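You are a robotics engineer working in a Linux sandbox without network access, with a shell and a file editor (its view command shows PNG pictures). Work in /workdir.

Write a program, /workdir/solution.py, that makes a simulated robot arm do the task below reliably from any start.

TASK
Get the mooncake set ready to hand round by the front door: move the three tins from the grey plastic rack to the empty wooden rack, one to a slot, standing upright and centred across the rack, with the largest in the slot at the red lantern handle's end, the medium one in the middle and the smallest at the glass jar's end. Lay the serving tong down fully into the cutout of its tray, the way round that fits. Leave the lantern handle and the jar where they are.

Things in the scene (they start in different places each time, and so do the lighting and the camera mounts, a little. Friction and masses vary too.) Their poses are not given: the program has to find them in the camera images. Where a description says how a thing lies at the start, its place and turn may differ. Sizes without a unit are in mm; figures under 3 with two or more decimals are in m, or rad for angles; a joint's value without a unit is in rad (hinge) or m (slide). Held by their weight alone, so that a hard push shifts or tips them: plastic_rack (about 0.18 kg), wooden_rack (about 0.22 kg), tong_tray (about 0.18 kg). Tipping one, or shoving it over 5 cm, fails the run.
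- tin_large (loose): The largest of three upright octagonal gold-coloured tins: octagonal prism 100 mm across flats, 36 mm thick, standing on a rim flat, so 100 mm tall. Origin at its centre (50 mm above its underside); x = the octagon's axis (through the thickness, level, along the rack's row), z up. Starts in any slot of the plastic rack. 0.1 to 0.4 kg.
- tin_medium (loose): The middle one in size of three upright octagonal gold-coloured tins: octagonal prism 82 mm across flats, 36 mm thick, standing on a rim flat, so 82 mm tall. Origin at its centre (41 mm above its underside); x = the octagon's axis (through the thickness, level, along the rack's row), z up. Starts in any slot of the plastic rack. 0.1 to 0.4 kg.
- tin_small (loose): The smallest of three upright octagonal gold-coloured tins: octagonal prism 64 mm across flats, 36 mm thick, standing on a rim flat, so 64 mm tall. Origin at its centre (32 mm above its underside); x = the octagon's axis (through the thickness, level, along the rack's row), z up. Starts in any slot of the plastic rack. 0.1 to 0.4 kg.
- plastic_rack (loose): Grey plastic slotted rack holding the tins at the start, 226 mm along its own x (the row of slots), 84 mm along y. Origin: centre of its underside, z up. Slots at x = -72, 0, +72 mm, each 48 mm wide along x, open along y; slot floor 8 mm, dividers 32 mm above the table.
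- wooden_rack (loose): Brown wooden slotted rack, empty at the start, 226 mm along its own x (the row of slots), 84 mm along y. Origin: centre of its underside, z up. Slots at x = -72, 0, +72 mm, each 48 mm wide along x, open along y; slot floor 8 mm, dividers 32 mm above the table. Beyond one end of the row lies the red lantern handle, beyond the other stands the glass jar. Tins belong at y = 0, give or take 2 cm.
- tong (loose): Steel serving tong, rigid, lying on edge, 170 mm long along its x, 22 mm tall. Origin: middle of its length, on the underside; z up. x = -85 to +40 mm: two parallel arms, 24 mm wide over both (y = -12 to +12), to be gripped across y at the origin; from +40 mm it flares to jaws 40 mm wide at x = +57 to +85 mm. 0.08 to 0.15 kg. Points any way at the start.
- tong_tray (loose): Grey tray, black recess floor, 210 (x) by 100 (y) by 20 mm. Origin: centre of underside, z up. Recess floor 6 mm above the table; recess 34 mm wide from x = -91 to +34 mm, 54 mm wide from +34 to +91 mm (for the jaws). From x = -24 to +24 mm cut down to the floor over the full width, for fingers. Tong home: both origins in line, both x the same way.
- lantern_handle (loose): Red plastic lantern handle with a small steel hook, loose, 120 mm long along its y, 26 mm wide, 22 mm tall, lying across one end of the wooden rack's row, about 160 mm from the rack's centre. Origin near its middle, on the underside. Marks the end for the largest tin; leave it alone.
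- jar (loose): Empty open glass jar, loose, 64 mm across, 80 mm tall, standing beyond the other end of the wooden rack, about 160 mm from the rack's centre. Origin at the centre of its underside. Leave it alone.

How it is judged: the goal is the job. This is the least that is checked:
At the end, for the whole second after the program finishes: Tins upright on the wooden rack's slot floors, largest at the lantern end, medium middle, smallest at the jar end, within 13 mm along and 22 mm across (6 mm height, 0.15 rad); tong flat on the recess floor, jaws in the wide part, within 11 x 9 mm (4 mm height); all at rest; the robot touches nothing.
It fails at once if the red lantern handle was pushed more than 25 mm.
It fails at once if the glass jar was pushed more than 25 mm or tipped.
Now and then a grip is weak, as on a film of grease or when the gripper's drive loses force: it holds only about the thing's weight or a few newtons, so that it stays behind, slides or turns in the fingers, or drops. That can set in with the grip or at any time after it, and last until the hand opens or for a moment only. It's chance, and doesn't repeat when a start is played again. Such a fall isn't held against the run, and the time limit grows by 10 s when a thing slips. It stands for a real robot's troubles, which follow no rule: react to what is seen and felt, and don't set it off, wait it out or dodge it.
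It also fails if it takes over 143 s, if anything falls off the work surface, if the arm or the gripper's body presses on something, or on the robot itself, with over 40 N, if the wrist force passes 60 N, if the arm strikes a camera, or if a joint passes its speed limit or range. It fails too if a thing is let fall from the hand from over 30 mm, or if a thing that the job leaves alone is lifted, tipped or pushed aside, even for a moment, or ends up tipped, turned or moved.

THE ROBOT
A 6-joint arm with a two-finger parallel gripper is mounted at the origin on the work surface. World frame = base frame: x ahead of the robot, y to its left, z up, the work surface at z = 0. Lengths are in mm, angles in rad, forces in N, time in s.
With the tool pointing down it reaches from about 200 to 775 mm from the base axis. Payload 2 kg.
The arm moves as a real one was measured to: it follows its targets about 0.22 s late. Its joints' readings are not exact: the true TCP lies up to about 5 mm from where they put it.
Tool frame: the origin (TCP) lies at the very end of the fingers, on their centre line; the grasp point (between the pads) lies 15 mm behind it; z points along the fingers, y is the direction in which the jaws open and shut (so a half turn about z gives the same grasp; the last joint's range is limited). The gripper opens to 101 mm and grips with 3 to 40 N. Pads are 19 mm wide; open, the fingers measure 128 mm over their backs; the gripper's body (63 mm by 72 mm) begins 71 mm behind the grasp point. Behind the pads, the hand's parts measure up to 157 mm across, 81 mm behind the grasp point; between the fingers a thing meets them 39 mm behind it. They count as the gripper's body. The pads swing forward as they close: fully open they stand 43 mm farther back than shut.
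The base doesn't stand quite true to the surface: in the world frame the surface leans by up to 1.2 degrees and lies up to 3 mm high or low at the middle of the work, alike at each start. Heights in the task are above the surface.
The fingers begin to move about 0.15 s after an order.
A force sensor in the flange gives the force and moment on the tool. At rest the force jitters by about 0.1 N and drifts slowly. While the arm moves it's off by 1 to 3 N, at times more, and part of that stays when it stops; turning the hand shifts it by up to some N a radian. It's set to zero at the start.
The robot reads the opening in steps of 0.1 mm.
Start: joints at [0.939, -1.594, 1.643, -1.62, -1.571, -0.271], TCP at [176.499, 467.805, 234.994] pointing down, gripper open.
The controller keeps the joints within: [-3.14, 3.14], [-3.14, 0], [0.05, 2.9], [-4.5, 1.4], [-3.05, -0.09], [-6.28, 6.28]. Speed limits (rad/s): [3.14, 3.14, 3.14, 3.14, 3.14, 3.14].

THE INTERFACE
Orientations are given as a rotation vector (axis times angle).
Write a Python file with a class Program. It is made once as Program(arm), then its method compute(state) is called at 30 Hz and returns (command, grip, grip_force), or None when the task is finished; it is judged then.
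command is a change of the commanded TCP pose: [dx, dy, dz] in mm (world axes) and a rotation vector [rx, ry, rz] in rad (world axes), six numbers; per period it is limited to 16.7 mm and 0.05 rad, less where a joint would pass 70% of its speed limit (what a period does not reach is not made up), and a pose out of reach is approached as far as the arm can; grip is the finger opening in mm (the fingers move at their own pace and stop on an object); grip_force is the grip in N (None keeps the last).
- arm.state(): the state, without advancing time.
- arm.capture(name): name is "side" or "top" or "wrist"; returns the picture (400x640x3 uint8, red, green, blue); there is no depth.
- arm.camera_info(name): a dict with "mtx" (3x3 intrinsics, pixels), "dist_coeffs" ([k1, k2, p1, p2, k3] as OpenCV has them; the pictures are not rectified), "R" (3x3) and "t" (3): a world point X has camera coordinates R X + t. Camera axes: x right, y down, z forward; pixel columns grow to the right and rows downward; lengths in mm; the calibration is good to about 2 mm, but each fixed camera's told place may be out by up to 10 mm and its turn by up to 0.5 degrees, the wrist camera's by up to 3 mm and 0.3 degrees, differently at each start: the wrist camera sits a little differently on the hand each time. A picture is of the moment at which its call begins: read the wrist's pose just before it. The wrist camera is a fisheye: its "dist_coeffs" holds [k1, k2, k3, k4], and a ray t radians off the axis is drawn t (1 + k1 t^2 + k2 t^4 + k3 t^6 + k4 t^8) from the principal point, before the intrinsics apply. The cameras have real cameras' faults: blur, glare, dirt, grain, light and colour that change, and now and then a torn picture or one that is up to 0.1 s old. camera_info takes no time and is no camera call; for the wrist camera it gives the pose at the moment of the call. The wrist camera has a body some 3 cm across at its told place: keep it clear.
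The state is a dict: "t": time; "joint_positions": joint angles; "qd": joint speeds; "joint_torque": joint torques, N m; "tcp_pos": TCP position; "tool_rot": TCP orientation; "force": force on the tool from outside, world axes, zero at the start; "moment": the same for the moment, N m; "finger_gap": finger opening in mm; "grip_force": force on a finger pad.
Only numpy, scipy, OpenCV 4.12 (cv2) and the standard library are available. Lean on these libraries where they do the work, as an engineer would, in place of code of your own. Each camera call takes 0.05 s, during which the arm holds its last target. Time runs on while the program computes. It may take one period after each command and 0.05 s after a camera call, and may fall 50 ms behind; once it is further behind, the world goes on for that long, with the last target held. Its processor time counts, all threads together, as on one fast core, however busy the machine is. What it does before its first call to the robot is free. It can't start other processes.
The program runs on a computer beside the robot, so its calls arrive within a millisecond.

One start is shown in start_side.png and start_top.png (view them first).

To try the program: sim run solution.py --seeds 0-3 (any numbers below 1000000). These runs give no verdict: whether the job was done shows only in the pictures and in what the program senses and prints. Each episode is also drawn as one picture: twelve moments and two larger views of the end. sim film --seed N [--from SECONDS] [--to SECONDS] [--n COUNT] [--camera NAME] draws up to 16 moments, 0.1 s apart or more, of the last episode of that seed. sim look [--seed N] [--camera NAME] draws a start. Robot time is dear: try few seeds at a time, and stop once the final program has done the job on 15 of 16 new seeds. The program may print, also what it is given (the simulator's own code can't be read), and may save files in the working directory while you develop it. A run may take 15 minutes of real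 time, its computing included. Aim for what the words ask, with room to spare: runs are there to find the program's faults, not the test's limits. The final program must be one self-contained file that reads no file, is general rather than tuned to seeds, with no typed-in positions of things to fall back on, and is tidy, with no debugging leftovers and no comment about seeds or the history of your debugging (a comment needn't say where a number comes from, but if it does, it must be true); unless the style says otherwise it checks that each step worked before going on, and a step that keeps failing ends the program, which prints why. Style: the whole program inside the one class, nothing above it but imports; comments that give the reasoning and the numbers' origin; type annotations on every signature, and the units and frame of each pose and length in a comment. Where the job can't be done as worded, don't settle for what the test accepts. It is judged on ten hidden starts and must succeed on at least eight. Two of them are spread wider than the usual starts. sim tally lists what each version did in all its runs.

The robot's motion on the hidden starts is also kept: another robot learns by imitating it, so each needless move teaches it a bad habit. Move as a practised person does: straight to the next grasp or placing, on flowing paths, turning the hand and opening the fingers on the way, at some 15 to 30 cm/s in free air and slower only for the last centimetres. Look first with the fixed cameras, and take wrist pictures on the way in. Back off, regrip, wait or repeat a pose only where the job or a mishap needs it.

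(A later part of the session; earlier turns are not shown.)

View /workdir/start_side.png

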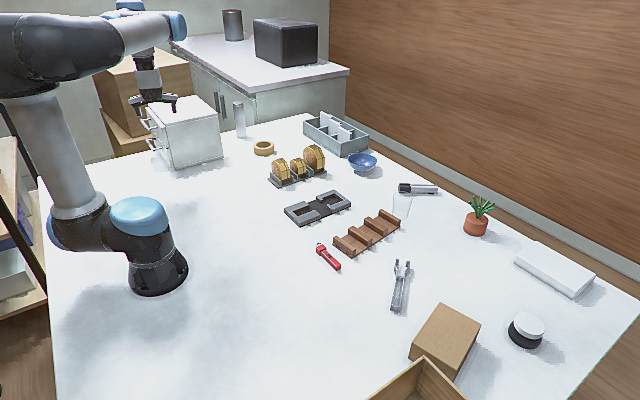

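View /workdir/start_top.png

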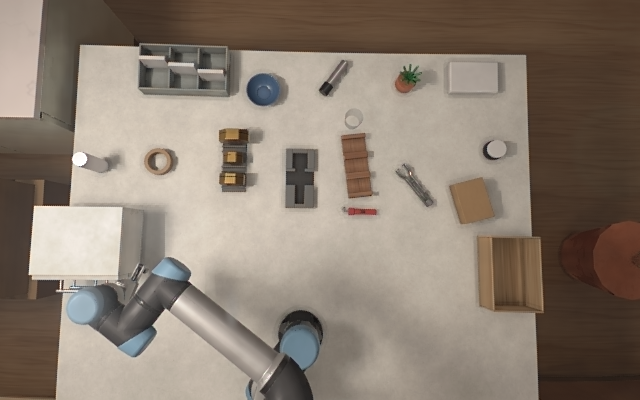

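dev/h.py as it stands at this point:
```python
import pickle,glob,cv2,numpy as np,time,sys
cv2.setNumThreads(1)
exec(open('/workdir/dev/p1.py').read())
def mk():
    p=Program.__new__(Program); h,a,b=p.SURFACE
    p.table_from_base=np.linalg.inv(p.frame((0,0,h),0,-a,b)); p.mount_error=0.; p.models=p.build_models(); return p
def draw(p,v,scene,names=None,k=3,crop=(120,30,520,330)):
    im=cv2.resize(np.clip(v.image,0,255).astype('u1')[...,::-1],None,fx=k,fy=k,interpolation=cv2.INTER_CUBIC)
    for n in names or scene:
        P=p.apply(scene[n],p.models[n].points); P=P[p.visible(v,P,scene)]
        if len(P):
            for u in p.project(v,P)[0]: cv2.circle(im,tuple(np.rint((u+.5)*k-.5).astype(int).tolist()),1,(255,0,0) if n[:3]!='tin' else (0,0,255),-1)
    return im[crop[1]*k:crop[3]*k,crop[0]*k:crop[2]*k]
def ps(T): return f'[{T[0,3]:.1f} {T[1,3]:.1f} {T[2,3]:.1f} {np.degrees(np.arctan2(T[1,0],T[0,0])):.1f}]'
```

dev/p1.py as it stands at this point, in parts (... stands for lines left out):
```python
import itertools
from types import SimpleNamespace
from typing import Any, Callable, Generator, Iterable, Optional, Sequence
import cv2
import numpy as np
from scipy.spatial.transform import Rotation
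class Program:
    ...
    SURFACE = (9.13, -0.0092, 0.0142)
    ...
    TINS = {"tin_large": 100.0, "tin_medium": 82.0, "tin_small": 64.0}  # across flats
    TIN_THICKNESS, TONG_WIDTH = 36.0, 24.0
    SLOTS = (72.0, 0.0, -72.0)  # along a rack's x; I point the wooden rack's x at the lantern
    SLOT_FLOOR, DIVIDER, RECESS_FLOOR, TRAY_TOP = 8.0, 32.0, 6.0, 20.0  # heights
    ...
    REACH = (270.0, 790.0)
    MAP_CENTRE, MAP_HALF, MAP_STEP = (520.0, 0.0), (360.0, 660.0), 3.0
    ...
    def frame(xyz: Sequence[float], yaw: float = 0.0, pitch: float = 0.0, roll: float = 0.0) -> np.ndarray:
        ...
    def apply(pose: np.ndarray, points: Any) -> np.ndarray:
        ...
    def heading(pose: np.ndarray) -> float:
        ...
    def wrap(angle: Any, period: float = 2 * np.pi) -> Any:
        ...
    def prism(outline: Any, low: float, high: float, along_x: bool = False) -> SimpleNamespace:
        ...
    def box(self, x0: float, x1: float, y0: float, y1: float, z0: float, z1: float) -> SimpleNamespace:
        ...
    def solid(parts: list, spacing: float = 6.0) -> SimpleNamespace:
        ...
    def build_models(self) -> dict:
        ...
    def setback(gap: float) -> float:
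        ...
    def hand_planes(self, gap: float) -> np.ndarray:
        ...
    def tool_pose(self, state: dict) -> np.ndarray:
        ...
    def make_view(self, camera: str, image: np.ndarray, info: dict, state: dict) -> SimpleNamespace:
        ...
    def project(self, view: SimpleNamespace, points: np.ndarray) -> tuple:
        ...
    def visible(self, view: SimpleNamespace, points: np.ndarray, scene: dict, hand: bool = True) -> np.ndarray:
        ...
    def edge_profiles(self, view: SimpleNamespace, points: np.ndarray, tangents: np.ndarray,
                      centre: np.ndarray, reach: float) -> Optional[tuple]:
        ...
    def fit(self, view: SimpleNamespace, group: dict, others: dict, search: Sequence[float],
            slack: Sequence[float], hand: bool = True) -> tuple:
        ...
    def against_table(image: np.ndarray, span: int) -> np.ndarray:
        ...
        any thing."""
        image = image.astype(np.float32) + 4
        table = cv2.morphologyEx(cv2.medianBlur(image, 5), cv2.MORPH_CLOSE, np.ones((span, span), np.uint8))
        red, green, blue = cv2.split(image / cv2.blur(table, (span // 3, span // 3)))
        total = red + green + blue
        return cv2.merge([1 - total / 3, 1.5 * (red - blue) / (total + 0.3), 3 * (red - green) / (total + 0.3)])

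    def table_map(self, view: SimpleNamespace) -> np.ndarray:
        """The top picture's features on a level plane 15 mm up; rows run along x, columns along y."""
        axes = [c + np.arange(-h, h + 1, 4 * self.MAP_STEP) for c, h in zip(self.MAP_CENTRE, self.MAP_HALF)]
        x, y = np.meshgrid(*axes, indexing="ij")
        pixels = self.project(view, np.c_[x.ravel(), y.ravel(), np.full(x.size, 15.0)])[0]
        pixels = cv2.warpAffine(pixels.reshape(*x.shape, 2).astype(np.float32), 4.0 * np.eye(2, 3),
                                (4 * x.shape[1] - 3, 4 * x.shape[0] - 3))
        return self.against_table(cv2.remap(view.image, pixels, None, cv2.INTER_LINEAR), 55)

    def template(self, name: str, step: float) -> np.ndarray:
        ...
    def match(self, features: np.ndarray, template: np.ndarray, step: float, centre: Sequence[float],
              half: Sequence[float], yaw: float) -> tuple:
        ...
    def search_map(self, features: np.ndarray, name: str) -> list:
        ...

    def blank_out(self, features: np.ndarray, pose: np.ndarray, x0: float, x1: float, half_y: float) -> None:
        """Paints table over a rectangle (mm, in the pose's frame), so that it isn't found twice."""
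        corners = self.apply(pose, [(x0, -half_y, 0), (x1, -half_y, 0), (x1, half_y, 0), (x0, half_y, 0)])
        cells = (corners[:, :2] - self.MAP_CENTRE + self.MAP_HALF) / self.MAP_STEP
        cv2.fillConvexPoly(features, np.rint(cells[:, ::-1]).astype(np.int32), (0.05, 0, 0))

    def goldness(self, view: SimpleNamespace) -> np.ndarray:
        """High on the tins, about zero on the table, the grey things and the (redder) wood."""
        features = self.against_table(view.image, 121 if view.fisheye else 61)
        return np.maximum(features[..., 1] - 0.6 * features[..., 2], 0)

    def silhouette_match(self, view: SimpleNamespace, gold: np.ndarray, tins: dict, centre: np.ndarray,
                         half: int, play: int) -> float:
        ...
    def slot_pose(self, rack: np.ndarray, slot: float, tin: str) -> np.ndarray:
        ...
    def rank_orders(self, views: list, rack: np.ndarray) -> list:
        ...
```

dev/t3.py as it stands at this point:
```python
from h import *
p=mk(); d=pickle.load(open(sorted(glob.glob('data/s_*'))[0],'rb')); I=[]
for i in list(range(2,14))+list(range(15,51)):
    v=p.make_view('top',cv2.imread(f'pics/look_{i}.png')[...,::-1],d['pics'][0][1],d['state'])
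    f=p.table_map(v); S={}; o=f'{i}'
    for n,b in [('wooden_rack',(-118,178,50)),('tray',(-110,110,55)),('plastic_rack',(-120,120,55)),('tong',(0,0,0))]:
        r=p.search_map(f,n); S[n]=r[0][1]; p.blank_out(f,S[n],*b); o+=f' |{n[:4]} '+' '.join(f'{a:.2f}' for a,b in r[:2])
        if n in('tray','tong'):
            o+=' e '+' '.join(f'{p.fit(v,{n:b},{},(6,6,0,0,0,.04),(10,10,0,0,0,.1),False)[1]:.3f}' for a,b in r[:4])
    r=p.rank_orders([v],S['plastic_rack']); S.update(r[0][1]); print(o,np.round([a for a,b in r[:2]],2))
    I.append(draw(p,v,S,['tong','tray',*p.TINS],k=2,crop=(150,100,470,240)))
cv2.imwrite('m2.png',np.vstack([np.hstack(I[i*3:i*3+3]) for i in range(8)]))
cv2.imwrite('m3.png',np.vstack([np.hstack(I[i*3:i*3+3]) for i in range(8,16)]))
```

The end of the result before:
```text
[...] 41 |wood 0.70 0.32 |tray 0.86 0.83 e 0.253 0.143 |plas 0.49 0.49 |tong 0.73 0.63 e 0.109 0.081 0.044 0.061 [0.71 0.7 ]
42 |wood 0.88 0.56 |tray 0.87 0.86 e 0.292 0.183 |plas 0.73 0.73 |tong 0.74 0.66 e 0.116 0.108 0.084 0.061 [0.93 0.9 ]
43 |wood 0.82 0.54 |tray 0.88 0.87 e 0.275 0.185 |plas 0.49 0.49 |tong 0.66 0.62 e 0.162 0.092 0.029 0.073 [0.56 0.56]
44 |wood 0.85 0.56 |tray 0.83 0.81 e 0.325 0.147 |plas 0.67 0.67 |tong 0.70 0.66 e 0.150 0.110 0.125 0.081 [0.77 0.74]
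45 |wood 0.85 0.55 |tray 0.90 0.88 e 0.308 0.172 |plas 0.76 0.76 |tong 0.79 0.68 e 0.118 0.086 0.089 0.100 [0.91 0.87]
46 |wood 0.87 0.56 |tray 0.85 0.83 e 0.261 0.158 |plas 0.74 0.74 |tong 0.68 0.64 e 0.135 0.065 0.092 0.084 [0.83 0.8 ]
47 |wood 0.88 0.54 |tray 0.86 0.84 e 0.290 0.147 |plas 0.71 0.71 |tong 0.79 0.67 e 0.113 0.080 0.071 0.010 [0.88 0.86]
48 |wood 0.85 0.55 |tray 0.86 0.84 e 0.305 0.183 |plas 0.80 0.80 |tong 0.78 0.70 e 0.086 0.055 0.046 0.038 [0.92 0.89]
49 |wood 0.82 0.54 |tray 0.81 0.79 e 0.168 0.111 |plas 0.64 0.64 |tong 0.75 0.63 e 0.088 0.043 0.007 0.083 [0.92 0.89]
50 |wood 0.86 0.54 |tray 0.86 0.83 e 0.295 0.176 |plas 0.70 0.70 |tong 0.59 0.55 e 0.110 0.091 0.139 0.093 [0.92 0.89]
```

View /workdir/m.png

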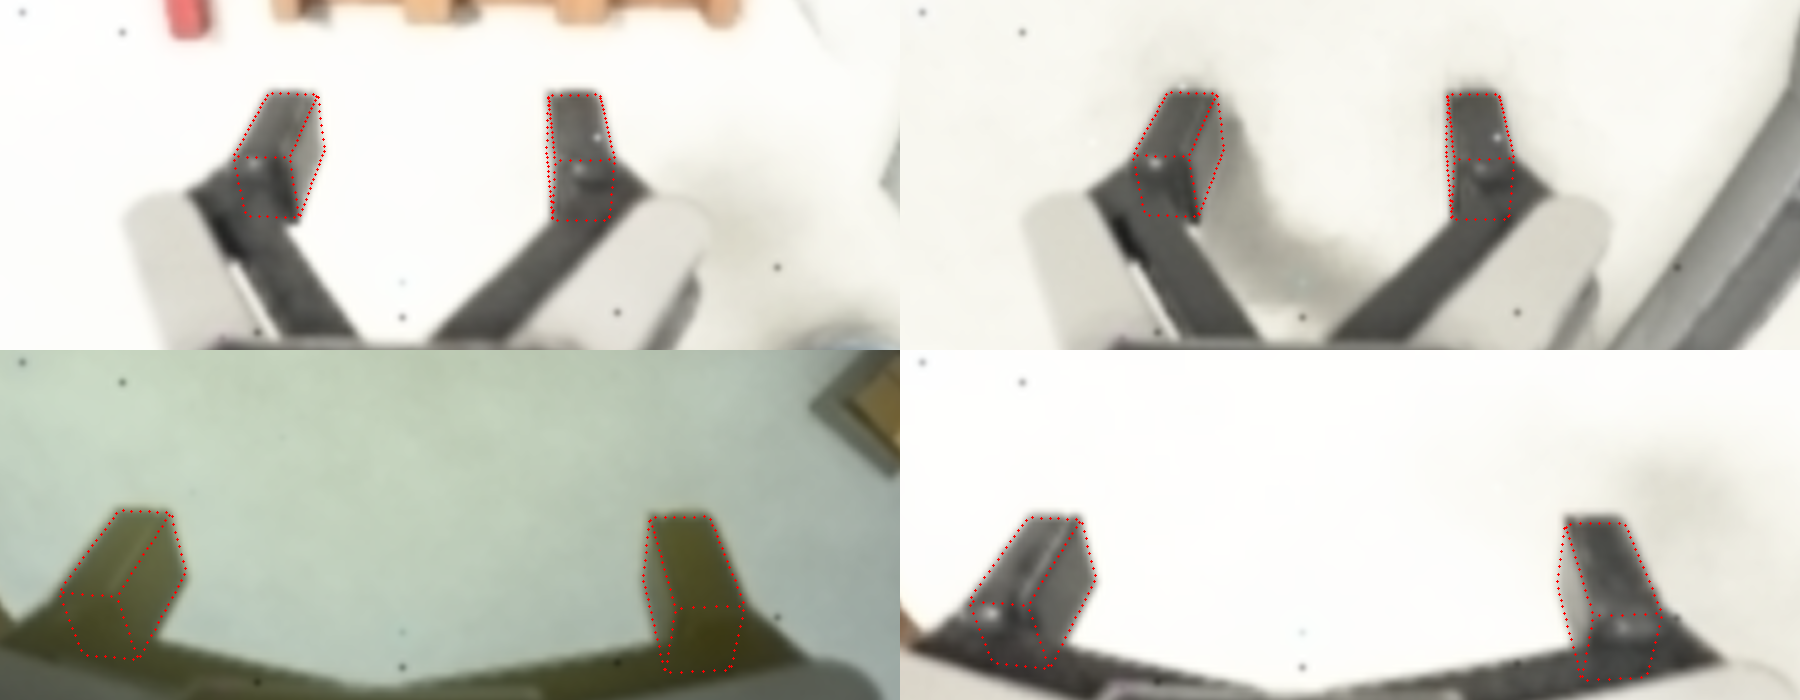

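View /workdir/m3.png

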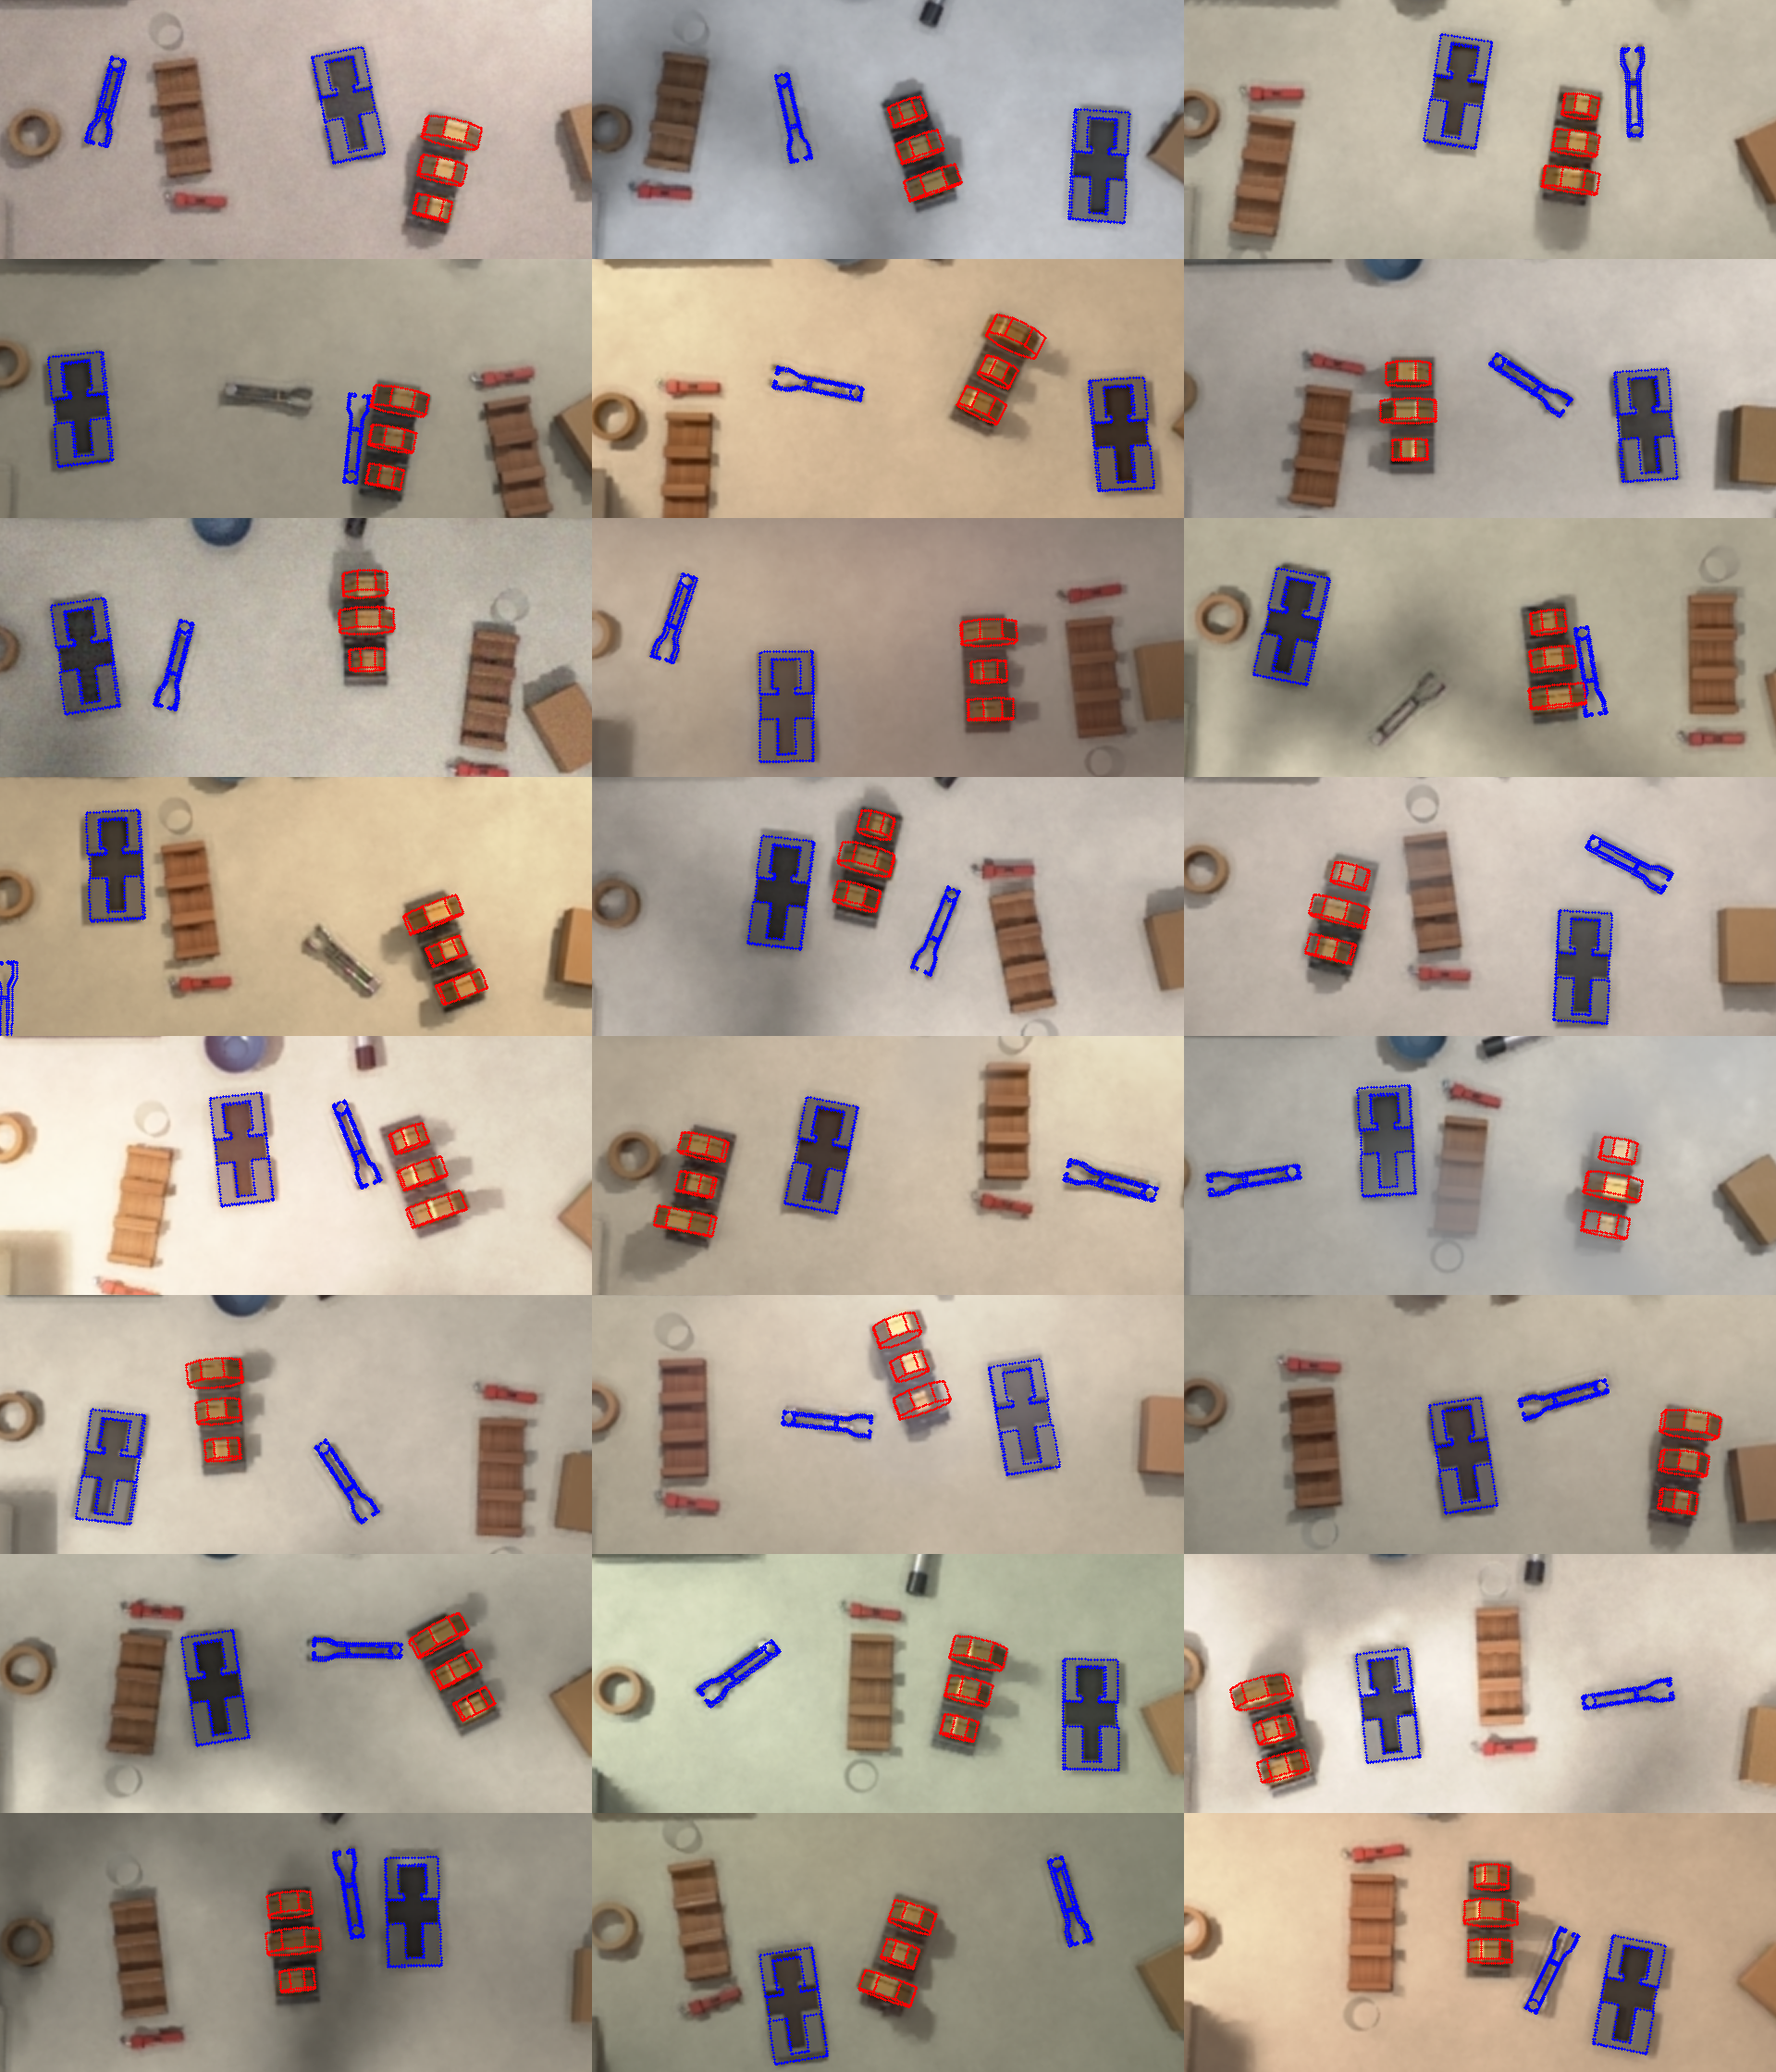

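```bash
cd /workdir; for s in $(seq 49 84); do sim look --seed $s --camera top >/dev/null; done
python3 - <<'E'
s=open('dev/p1.py').read()
a=s.index("    def table_map("); b=s.index("    def goldness(")
s=s[:a]+'''    def table_maps(self, view: SimpleNamespace) -> tuple:
        """The top picture on a level plane 15 mm up (rows along x, columns along y), twice: as
        darkness, warmth and redness, and for the tong as darkness, fine texture and warmth."""
        axes = [c + np.arange(-h, h + 1, 4 * self.MAP_STEP) for c, h in zip(self.MAP_CENTRE, self.MAP_HALF)]
        x, y = np.meshgrid(*axes, indexing="ij")
        pixels = self.project(view, np.c_[x.ravel(), y.ravel(), np.full(x.size, 15.0)])[0]
        pixels = cv2.warpAffine(pixels.reshape(*x.shape, 2).astype(np.float32), 4.0 * np.eye(2, 3),
                                (4 * x.shape[1] - 3, 4 * x.shape[0] - 3))
        colours = self.against_table(cv2.remap(view.image, pixels, None, cv2.INTER_LINEAR), 55)
        # Bright steel can be as pale as its shadow, but only the steel has fine lines.
        dark = colours[..., 0]
        texture = 7 * cv2.GaussianBlur(abs(dark - cv2.GaussianBlur(dark, (0, 0), 1.2)), (0, 0), 1.2)
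        return colours, cv2.merge([dark, texture, colours[..., 1]])

    def template(self, name: str, step: float) -> np.ndarray:
        """A thing from above with a rim of table, `step` mm a pixel, columns along its x. Patches
        are (x0, x1, y0, y1) in mm with their typical values in the map's three channels."""
        black, steel = (0.8, 0, 0), (0.35, 0.3, 0)
        patches = {
            "wooden_rack": [((-113, 113, -42, 42), (0.5, 0.35, 0.6)), ((147, 173, -52, 52), (0.5, 0.4, 1.1))],
            "plastic_rack": [((-113, 113, -42, 42), (0.7, 0, 0))]
                            + [((x - 18, x + 18, -41, 41), (0.5, 0.45, 0.4)) for x in self.SLOTS],
            "tray": [((-105, 105, -50, 50), (0.58, 0, 0)), ((-91, 34, -17, 17), black),
                     ((34, 91, -27, 27), black), ((-24, 24, -50, 50), black)],
            "tong": [((-87, 45, -17, 17), (0, 0.3, 0)), ((45, 87, -25, 25), (0, 0.3, 0)),
                     ((-85, 45, -13, 13), steel), ((45, 85, -20, 20), steel), ((48, 85, -9, 9), (0.1, 0.3, 0))],
        }[name]
        nx, ny = [int((max(patch[0][k] for patch in patches) + 18) / step) for k in (1, 3)]
        x, y = np.meshgrid(step * np.arange(-nx, nx + 1), step * np.arange(-ny, ny + 1))
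        image = np.zeros((*x.shape, 3))
        for (x0, x1, y0, y1), colour in patches:
            cover = (np.clip(np.minimum(x - x0, x1 - x) / step + 0.5, 0, 1)
                     * np.clip(np.minimum(y - y0, y1 - y) / step + 0.5, 0, 1))[..., None]
            image += cover * (np.array(colour) - image)
        return image.astype(np.float32)

    def match(self, features: np.ndarray, template: np.ndarray, step: float, centre: Sequence[float],
              half: Sequence[float], yaw: float, taken: Sequence[np.ndarray] = ()) -> tuple:
        """Best (correlation, x, y, yaw) of a template at one heading. Its middle must lie within
        `half` (mm along x and y) of `centre`, within reach, and off the rack-sized things at the
        poses `taken`."""
        c, s = np.cos(yaw), np.sin(yaw)
        margin = np.array(template.shape[1::-1]) // 2
        count = (np.abs([[c, s], [s, c]]) @ half / step).astype(int) + margin
        turn = step * np.array([[c, -s], [s, c]])
        corner = np.array(centre) - turn @ count
        to_map = np.c_[turn, corner - self.MAP_CENTRE + self.MAP_HALF][::-1] / self.MAP_STEP
        turned = cv2.warpAffine(features, to_map, tuple(map(int, 2 * count + 1)),
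                                flags=cv2.INTER_LINEAR | cv2.WARP_INVERSE_MAP)
        scores = cv2.matchTemplate(turned, template, cv2.TM_CCOEFF_NORMED)
        places = (np.indices(scores.shape)[::-1].reshape(2, -1).T + margin) @ turn.T + corner
        radius = np.hypot(*places.T)
        allowed = (abs(places - centre) <= half).all(1) & (radius > self.REACH[0]) & (radius < self.REACH[1])
        for pose in taken:
            allowed &= (abs((places - pose[:2, 3]) @ pose[:2, :2]) > (125, 55)).any(1)
        best = (scores.ravel() * allowed).argmax()
        return float(scores.flat[best] * allowed[best]), *places[best], yaw

    def search_map(self, features: np.ndarray, name: str, taken: Sequence[np.ndarray]) -> list:
        """Places and headings where the map looks like the thing: (correlation, pose), best first."""
        step = 5.0 if name == "tong" else 8.0
        blurred = cv2.GaussianBlur(features, (0, 0), step / 7)
        rough, fine = self.template(name, step), self.template(name, self.MAP_STEP)
        if name != "wooden_rack":  # near enough alike both ways round for the rough pass
            rough = (rough + rough[:, ::-1]) / 2
        turns = np.arange(0, 2 * np.pi if name == "wooden_rack" else np.pi, np.pi / 18)
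        hits = sorted((self.match(blurred, rough, step, self.MAP_CENTRE, np.array(self.MAP_HALF) - 100, a, taken)
                       for a in turns), reverse=True)
        starts, found = [], []
        for hit in hits:
            if all(np.hypot(hit[1] - other[1], hit[2] - other[2]) > 40 for other in starts):
                starts.append(hit)
        for (_, x, y, yaw), flip in itertools.product(starts[:3 if name == "tong" else 1], (0, np.pi)):
            score, x, y, yaw = max(self.match(features, fine, self.MAP_STEP, (x, y), (18, 18), yaw + flip + a)
                                   for a in np.linspace(-0.12, 0.12, 7))
            found.append((score, self.frame((x, y, 0), yaw)))
        return sorted(found, key=lambda hit: -hit[0])

'''+s[b:]
open('dev/p1.py','w').write(s)
E
cat > dev/t3.py <<'E'
from h import *
p=mk(); d=pickle.load(open(sorted(glob.glob('data/s_*'))[0],'rb')); I=[]
for i in list(range(2,14))+list(range(15,87)):
    v=p.make_view('top',cv2.imread(f'pics/look_{i}.png')[...,::-1],d['pics'][0][1],d['state'])
    f,g=p.table_maps(v); S={}; o=f'{i}'
    for n in ['wooden_rack','tray','plastic_rack','tong']:
        r=p.search_map(g if n=='tong' else f,n,list(S.values())); S[n]=r[0][1]; o+=f' |{n[:4]} {r[0][0]:.2f}'
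    o+=' '+' '.join(f"{a:.2f}{'f' if np.linalg.norm(b[:3,3]-S[n][:3,3])<40 else 'O'}" for a,b in r[1:3])
    r=p.rank_orders([v],S['plastic_rack']); S.update(r[0][1]); print(o,np.round([a for a,b in r[:2]],2))
    im=cv2.resize(v.image.astype('u1')[...,::-1],None,fx=1,fy=1)
    for n,c in zip(list(S)[:4],[(0,0,255),(255,0,0),(0,255,0),(255,0,255)]):
        u=np.rint(p.project(v,p.apply(S[n],[(0,0,15),(70,0,15)]))[0]).astype(int).tolist(); cv2.arrowedLine(im,u[0],u[1],c,1,tipLength=.2)
    I.append(im[100:240,150:470])
cv2.imwrite('m.png',np.vstack([np.hstack(I[i*6:i*6+6]) for i in range(14)]))
E
export OMP_NUM_THREADS=1; python3 dev/t3.py
```

View /workdir/m.png

```text
2 |wood 0.88 |tray 0.91 |plas 0.78 |tong 0.72 0.68O 0.67O [0.88 0.86]
3 |wood 0.89 |tray 0.88 |plas 0.72 |tong 0.70 0.65f 0.62O [0.85 0.83]
4 |wood 0.88 |tray 0.75 |plas 0.72 |tong 0.61 0.57f 0.56O [0.91 0.89]
5 |wood 0.87 |tray 0.88 |plas 0.80 |tong 0.64 0.58f 0.50O [0.91 0.88]
6 |wood 0.85 |tray 0.88 |plas 0.74 |tong 0.70 0.65f 0.48O [0.9  0.87]
7 |wood 0.87 |tray 0.92 |plas 0.75 |tong 0.74 0.64f 0.51O [0.77 0.74]
8 |wood 0.83 |tray 0.89 |plas 0.71 |tong 0.64 0.61f 0.46O [0.89 0.87]
9 |wood 0.83 |tray 0.85 |plas 0.72 |tong 0.74 0.63f 0.47O [0.93 0.89]
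10 |wood 0.87 |tray 0.85 |plas 0.66 |tong 0.82 0.66f 0.63O [0.8  0.77]
11 |wood 0.89 |tray 0.89 |plas 0.74 |tong 0.73 0.64f 0.50O [0.88 0.85]
12 |wood 0.83 |tray 0.92 |plas 0.74 |tong 0.80 0.71f 0.50O [0.87 0.84]
13 |wood 0.85 |tray 0.87 |plas 0.68 |tong 0.77 0.66f 0.52O [0.92 0.88]
15 |wood 0.87 |tray 0.92 |plas 0.66 |tong 0.73 0.65f 0.59O [0.88 0.87]
16 |wood 0.80 |tray 0.89 |plas 0.66 |tong 0.79 0.66f 0.58O [0.81 0.78]
17 |wood 0.86 |tray 0.92 |plas 0.64 |tong 0.73 0.65f 0.63O [0.88 0.86]
18 |wood 0.89 |tray 0.88 |plas 0.70 |tong 0.70 0.61f 0.60O [0.83 0.81]
19 |wood 0.87 |tray 0.91 |plas 0.76 |tong 0.69 0.60O 0.60O [0.93 0.89]
20 |wood 0.88 |tray 0.90 |plas 0.78 |tong 0.77 0.68f 0.56O [0.8  0.77]
21 |wood 0.88 |tray 0.91 |plas 0.69 |tong 0.75 0.66f 0.62O [0.89 0.86]
22 |wood 0.85 |tray 0.91 |plas 0.80 |tong 0.80 0.66f 0.57O [0.94 0.9 ]
23 |wood 0.85 |tray 0.90 |plas 0.68 |tong 0.78 0.66f 0.52O [0.85 0.83]
24 |wood 0.80 |tray 0.88 |plas 0.74 |tong 0.66 0.56f 0.51O [0.92 0.89]
25 |wood 0.85 |tray 0.83 |plas 0.63 |tong 0.69 0.66f 0.54O [0.89 0.88]
26 |wood 0.85 |tray 0.88 |plas 0.72 |tong 0.72 0.65f 0.59O [0.76 0.73]
27 |wood 0.82 |tray 0.85 |plas 0.63 |tong 0.73 0.64f 0.59O [0.88 0.86]
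28 |wood 0.87 |tray 0.94 |plas 0.80 |tong 0.80 0.67f 0.56O [0.94 0.91]
29 |wood 0.87 |tray 0.86 |plas 0.75 |tong 0.80 0.68f 0.53O [0.93 0.89]
30 |wood 0.82 |tray 0.83 |plas 0.70 |tong 0.69 0.66O 0.65O [0.88 0.86]
31 |wood 0.84 |tray 0.87 |plas 0.76 |tong 0.75 0.64f 0.44O [0.92 0.89]
32 |wood 0.88 |tray 0.85 |plas 0.67 |tong 0.72 0.65f 0.65O [0.83 0.8 ]
33 |wood 0.85 |tray 0.90 |plas 0.73 |tong 0.71 0.62f 0.51O [0.9  0.87]
34 |wood 0.87 |tray 0.89 |plas 0.74 |tong 0.65 0.62O 0.61O [0.9  0.88]
35 |wood 0.89 |tray 0.86 |plas 0.74 |tong 0.73 0.63f 0.62O [0.92 0.89]
36 |wood 0.88 |tray 0.87 |plas 0.72 |tong 0.68 0.67O 0.67O [0.88 0.86]
37 |wood 0.83 |tray 0.92 |plas 0.75 |tong 0.75 0.63f 0.44O [0.93 0.9 ]
38 |wood 0.77 |tray 0.92 |plas 0.68 |tong 0.63 0.56f 0.47O [0.79 0.78]
39 |wood 0.87 |tray 0.78 |plas 0.74 |tong 0.70 0.66f 0.58O [0.91 0.89]
40 |wood 0.83 |tray 0.87 |plas 0.73 |tong 0.62 0.61f 0.56O [0.88 0.85]
41 |wood 0.70 |tray 0.86 |plas 0.49 |tong 0.76 0.67f 0.61O [0.71 0.7 ]
42 |wood 0.88 |tray 0.87 |plas 0.73 |tong 0.70 0.66f 0.57O [0.93 0.9 ]
43 |wood 0.82 |tray 0.88 |plas 0.49 |tong 0.69 0.63f 0.46O [0.56 0.56]
44 |wood 0.85 |tray 0.83 |plas 0.67 |tong 0.66 0.63f 0.55O [0.77 0.74]
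45 |wood 0.85 |tray 0.90 |plas 0.76 |tong 0.72 0.59f 0.38O [0.91 0.87]
46 |wood 0.87 |tray 0.85 |plas 0.74 |tong 0.66 0.62f 0.55O [0.83 0.8 ]
47 |wood 0.88 |tray 0.86 |plas 0.71 |tong 0.75 0.65f 0.46O [0.88 0.86]
48 |wood 0.85 |tray 0.86 |plas 0.80 |tong 0.75 0.62f 0.53O [0.92 0.89]
49 |wood 0.82 |tray 0.81 |plas 0.64 |tong 0.69 0.60f 0.44O [0.92 0.89]
50 |wood 0.86 |tray 0.86 |plas 0.70 |tong 0.58 0.56f 0.54O [0.92 0.89]
51 |wood 0.81 |tray 0.87 |plas 0.64 |tong 0.79 0.69f 0.51O [0.84 0.81]
52 |wood 0.84 |tray 0.89 |plas 0.75 |tong 0.57 0.56f 0.50O [0.9  0.87]
53 |wood 0.88 |tray 0.82 |plas 0.74 |tong 0.64 0.59f 0.54O [0.9  0.86]
54 |wood 0.89 |tray 0.89 |plas 0.74 |tong 0.78 0.66f 0.60O [0.89 0.85]
55 |wood 0.89 |tray 0.78 |plas 0.64 |tong 0.77 0.63f 0.58O [0.86 0.82]
56 |wood 0.88 |tray 0.91 |plas 0.74 |tong 0.74 0.68f 0.55O [0.89 0.88]
57 |wood 0.85 |tray 0.91 |plas 0.82 |tong 0.65 0.59f 0.52O [0.88 0.86]
58 |wood 0.88 |tray 0.93 |plas 0.78 |tong 0.80 0.68f 0.54O [0.93 0.89]
59 |wood 0.87 |tray 0.93 |plas 0.79 |tong 0.76 0.65f 0.60O [0.91 0.89]
60 |wood 0.87 |tray 0.94 |plas 0.72 |tong 0.79 0.69f 0.50O [0.91 0.88]
61 |wood 0.80 |tray 0.84 |plas 0.63 |tong 0.65 0.58f 0.51O [0.87 0.84]
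62 |wood 0.85 |tray 0.88 |plas 0.72 |tong 0.69 0.63O 0.57O [0.91 0.88]
63 |wood 0.77 |tray 0.90 |plas 0.73 |tong 0.70 0.66f 0.66O [0.89 0.87]
64 |wood 0.87 |tray 0.92 |plas 0.79 |tong 0.81 0.69f 0.46O [0.92 0.89]
65 |wood 0.83 |tray 0.81 |plas 0.72 |tong 0.61 0.56f 0.55O [0.93 0.9 ]
66 |wood 0.87 |tray 0.89 |plas 0.77 |tong 0.69 0.61f 0.52O [0.85 0.84]
67 |wood 0.79 |tray 0.78 |plas 0.71 |tong 0.77 0.65f 0.58O [0.8  0.78]
68 |wood 0.88 |tray 0.90 |plas 0.73 |tong 0.70 0.60f 0.50O [0.92 0.88]
69 |wood 0.86 |tray 0.91 |plas 0.75 |tong 0.77 0.64f 0.53O [0.81 0.78]
70 |wood 0.85 |tray 0.89 |plas 0.67 |tong 0.73 0.65O 0.65O [0.92 0.89]
71 |wood 0.86 |tray 0.76 |plas 0.66 |tong 0.64 0.62f 0.53O [0.91 0.88]
72 |wood 0.84 |tray 0.86 |plas 0.73 |tong 0.71 0.64f 0.55O [0.93 0.89]
73 |wood 0.89 |tray 0.88 |plas 0.67 |tong 0.74 0.66f 0.61O [0.84 0.82]
74 |wood 0.80 |tray 0.85 |plas 0.67 |tong 0.60 0.59f 0.55O [0.88 0.85]
75 |wood 0.83 |tray 0.84 |plas 0.70 |tong 0.71 0.69O 0.65O [0.85 0.82]
76 |wood 0.86 |tray 0.84 |plas 0.55 |tong 0.68 0.61f 0.56O [0.88 0.87]
77 |wood 0.79 |tray 0.92 |plas 0.70 |tong 0.77 0.66f 0.55O [0.79 0.77]
78 |wood 0.77 |tray 0.90 |plas 0.74 |tong 0.68 0.61f 0.53O [0.88 0.85]
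79 |wood 0.87 |tray 0.85 |plas 0.72 |tong 0.75 0.63f 0.57O [0.93 0.89]
80 |wood 0.91 |tray 0.86 |plas 0.70 |tong 0.68 0.63f 0.59O [0.83 0.79]
81 |wood 0.84 |tray 0.87 |plas 0.71 |tong 0.69 0.65O 0.65f [0.93 0.88]
82 |wood 0.84 |tray 0.85 |plas 0.71 |tong 0.67 0.63f 0.61O [0.8  0.76]
83 |wood 0.83 |tray 0.88 |plas 0.76 |tong 0.82 0.69f 0.52O [0.91 0.89]
84 |wood 0.86 |tray 0.80 |plas 0.63 |tong 0.66 0.66O 0.62f [0.82 0.81]
85 |wood 0.82 |tray 0.91 |plas 0.75 |tong 0.67 0.61f 0.55O [0.89 0.85]
86 |wood 0.86 |tray 0.89 |plas 0.68 |tong 0.82 0.70f 0.50O [0.92 0.89]
```

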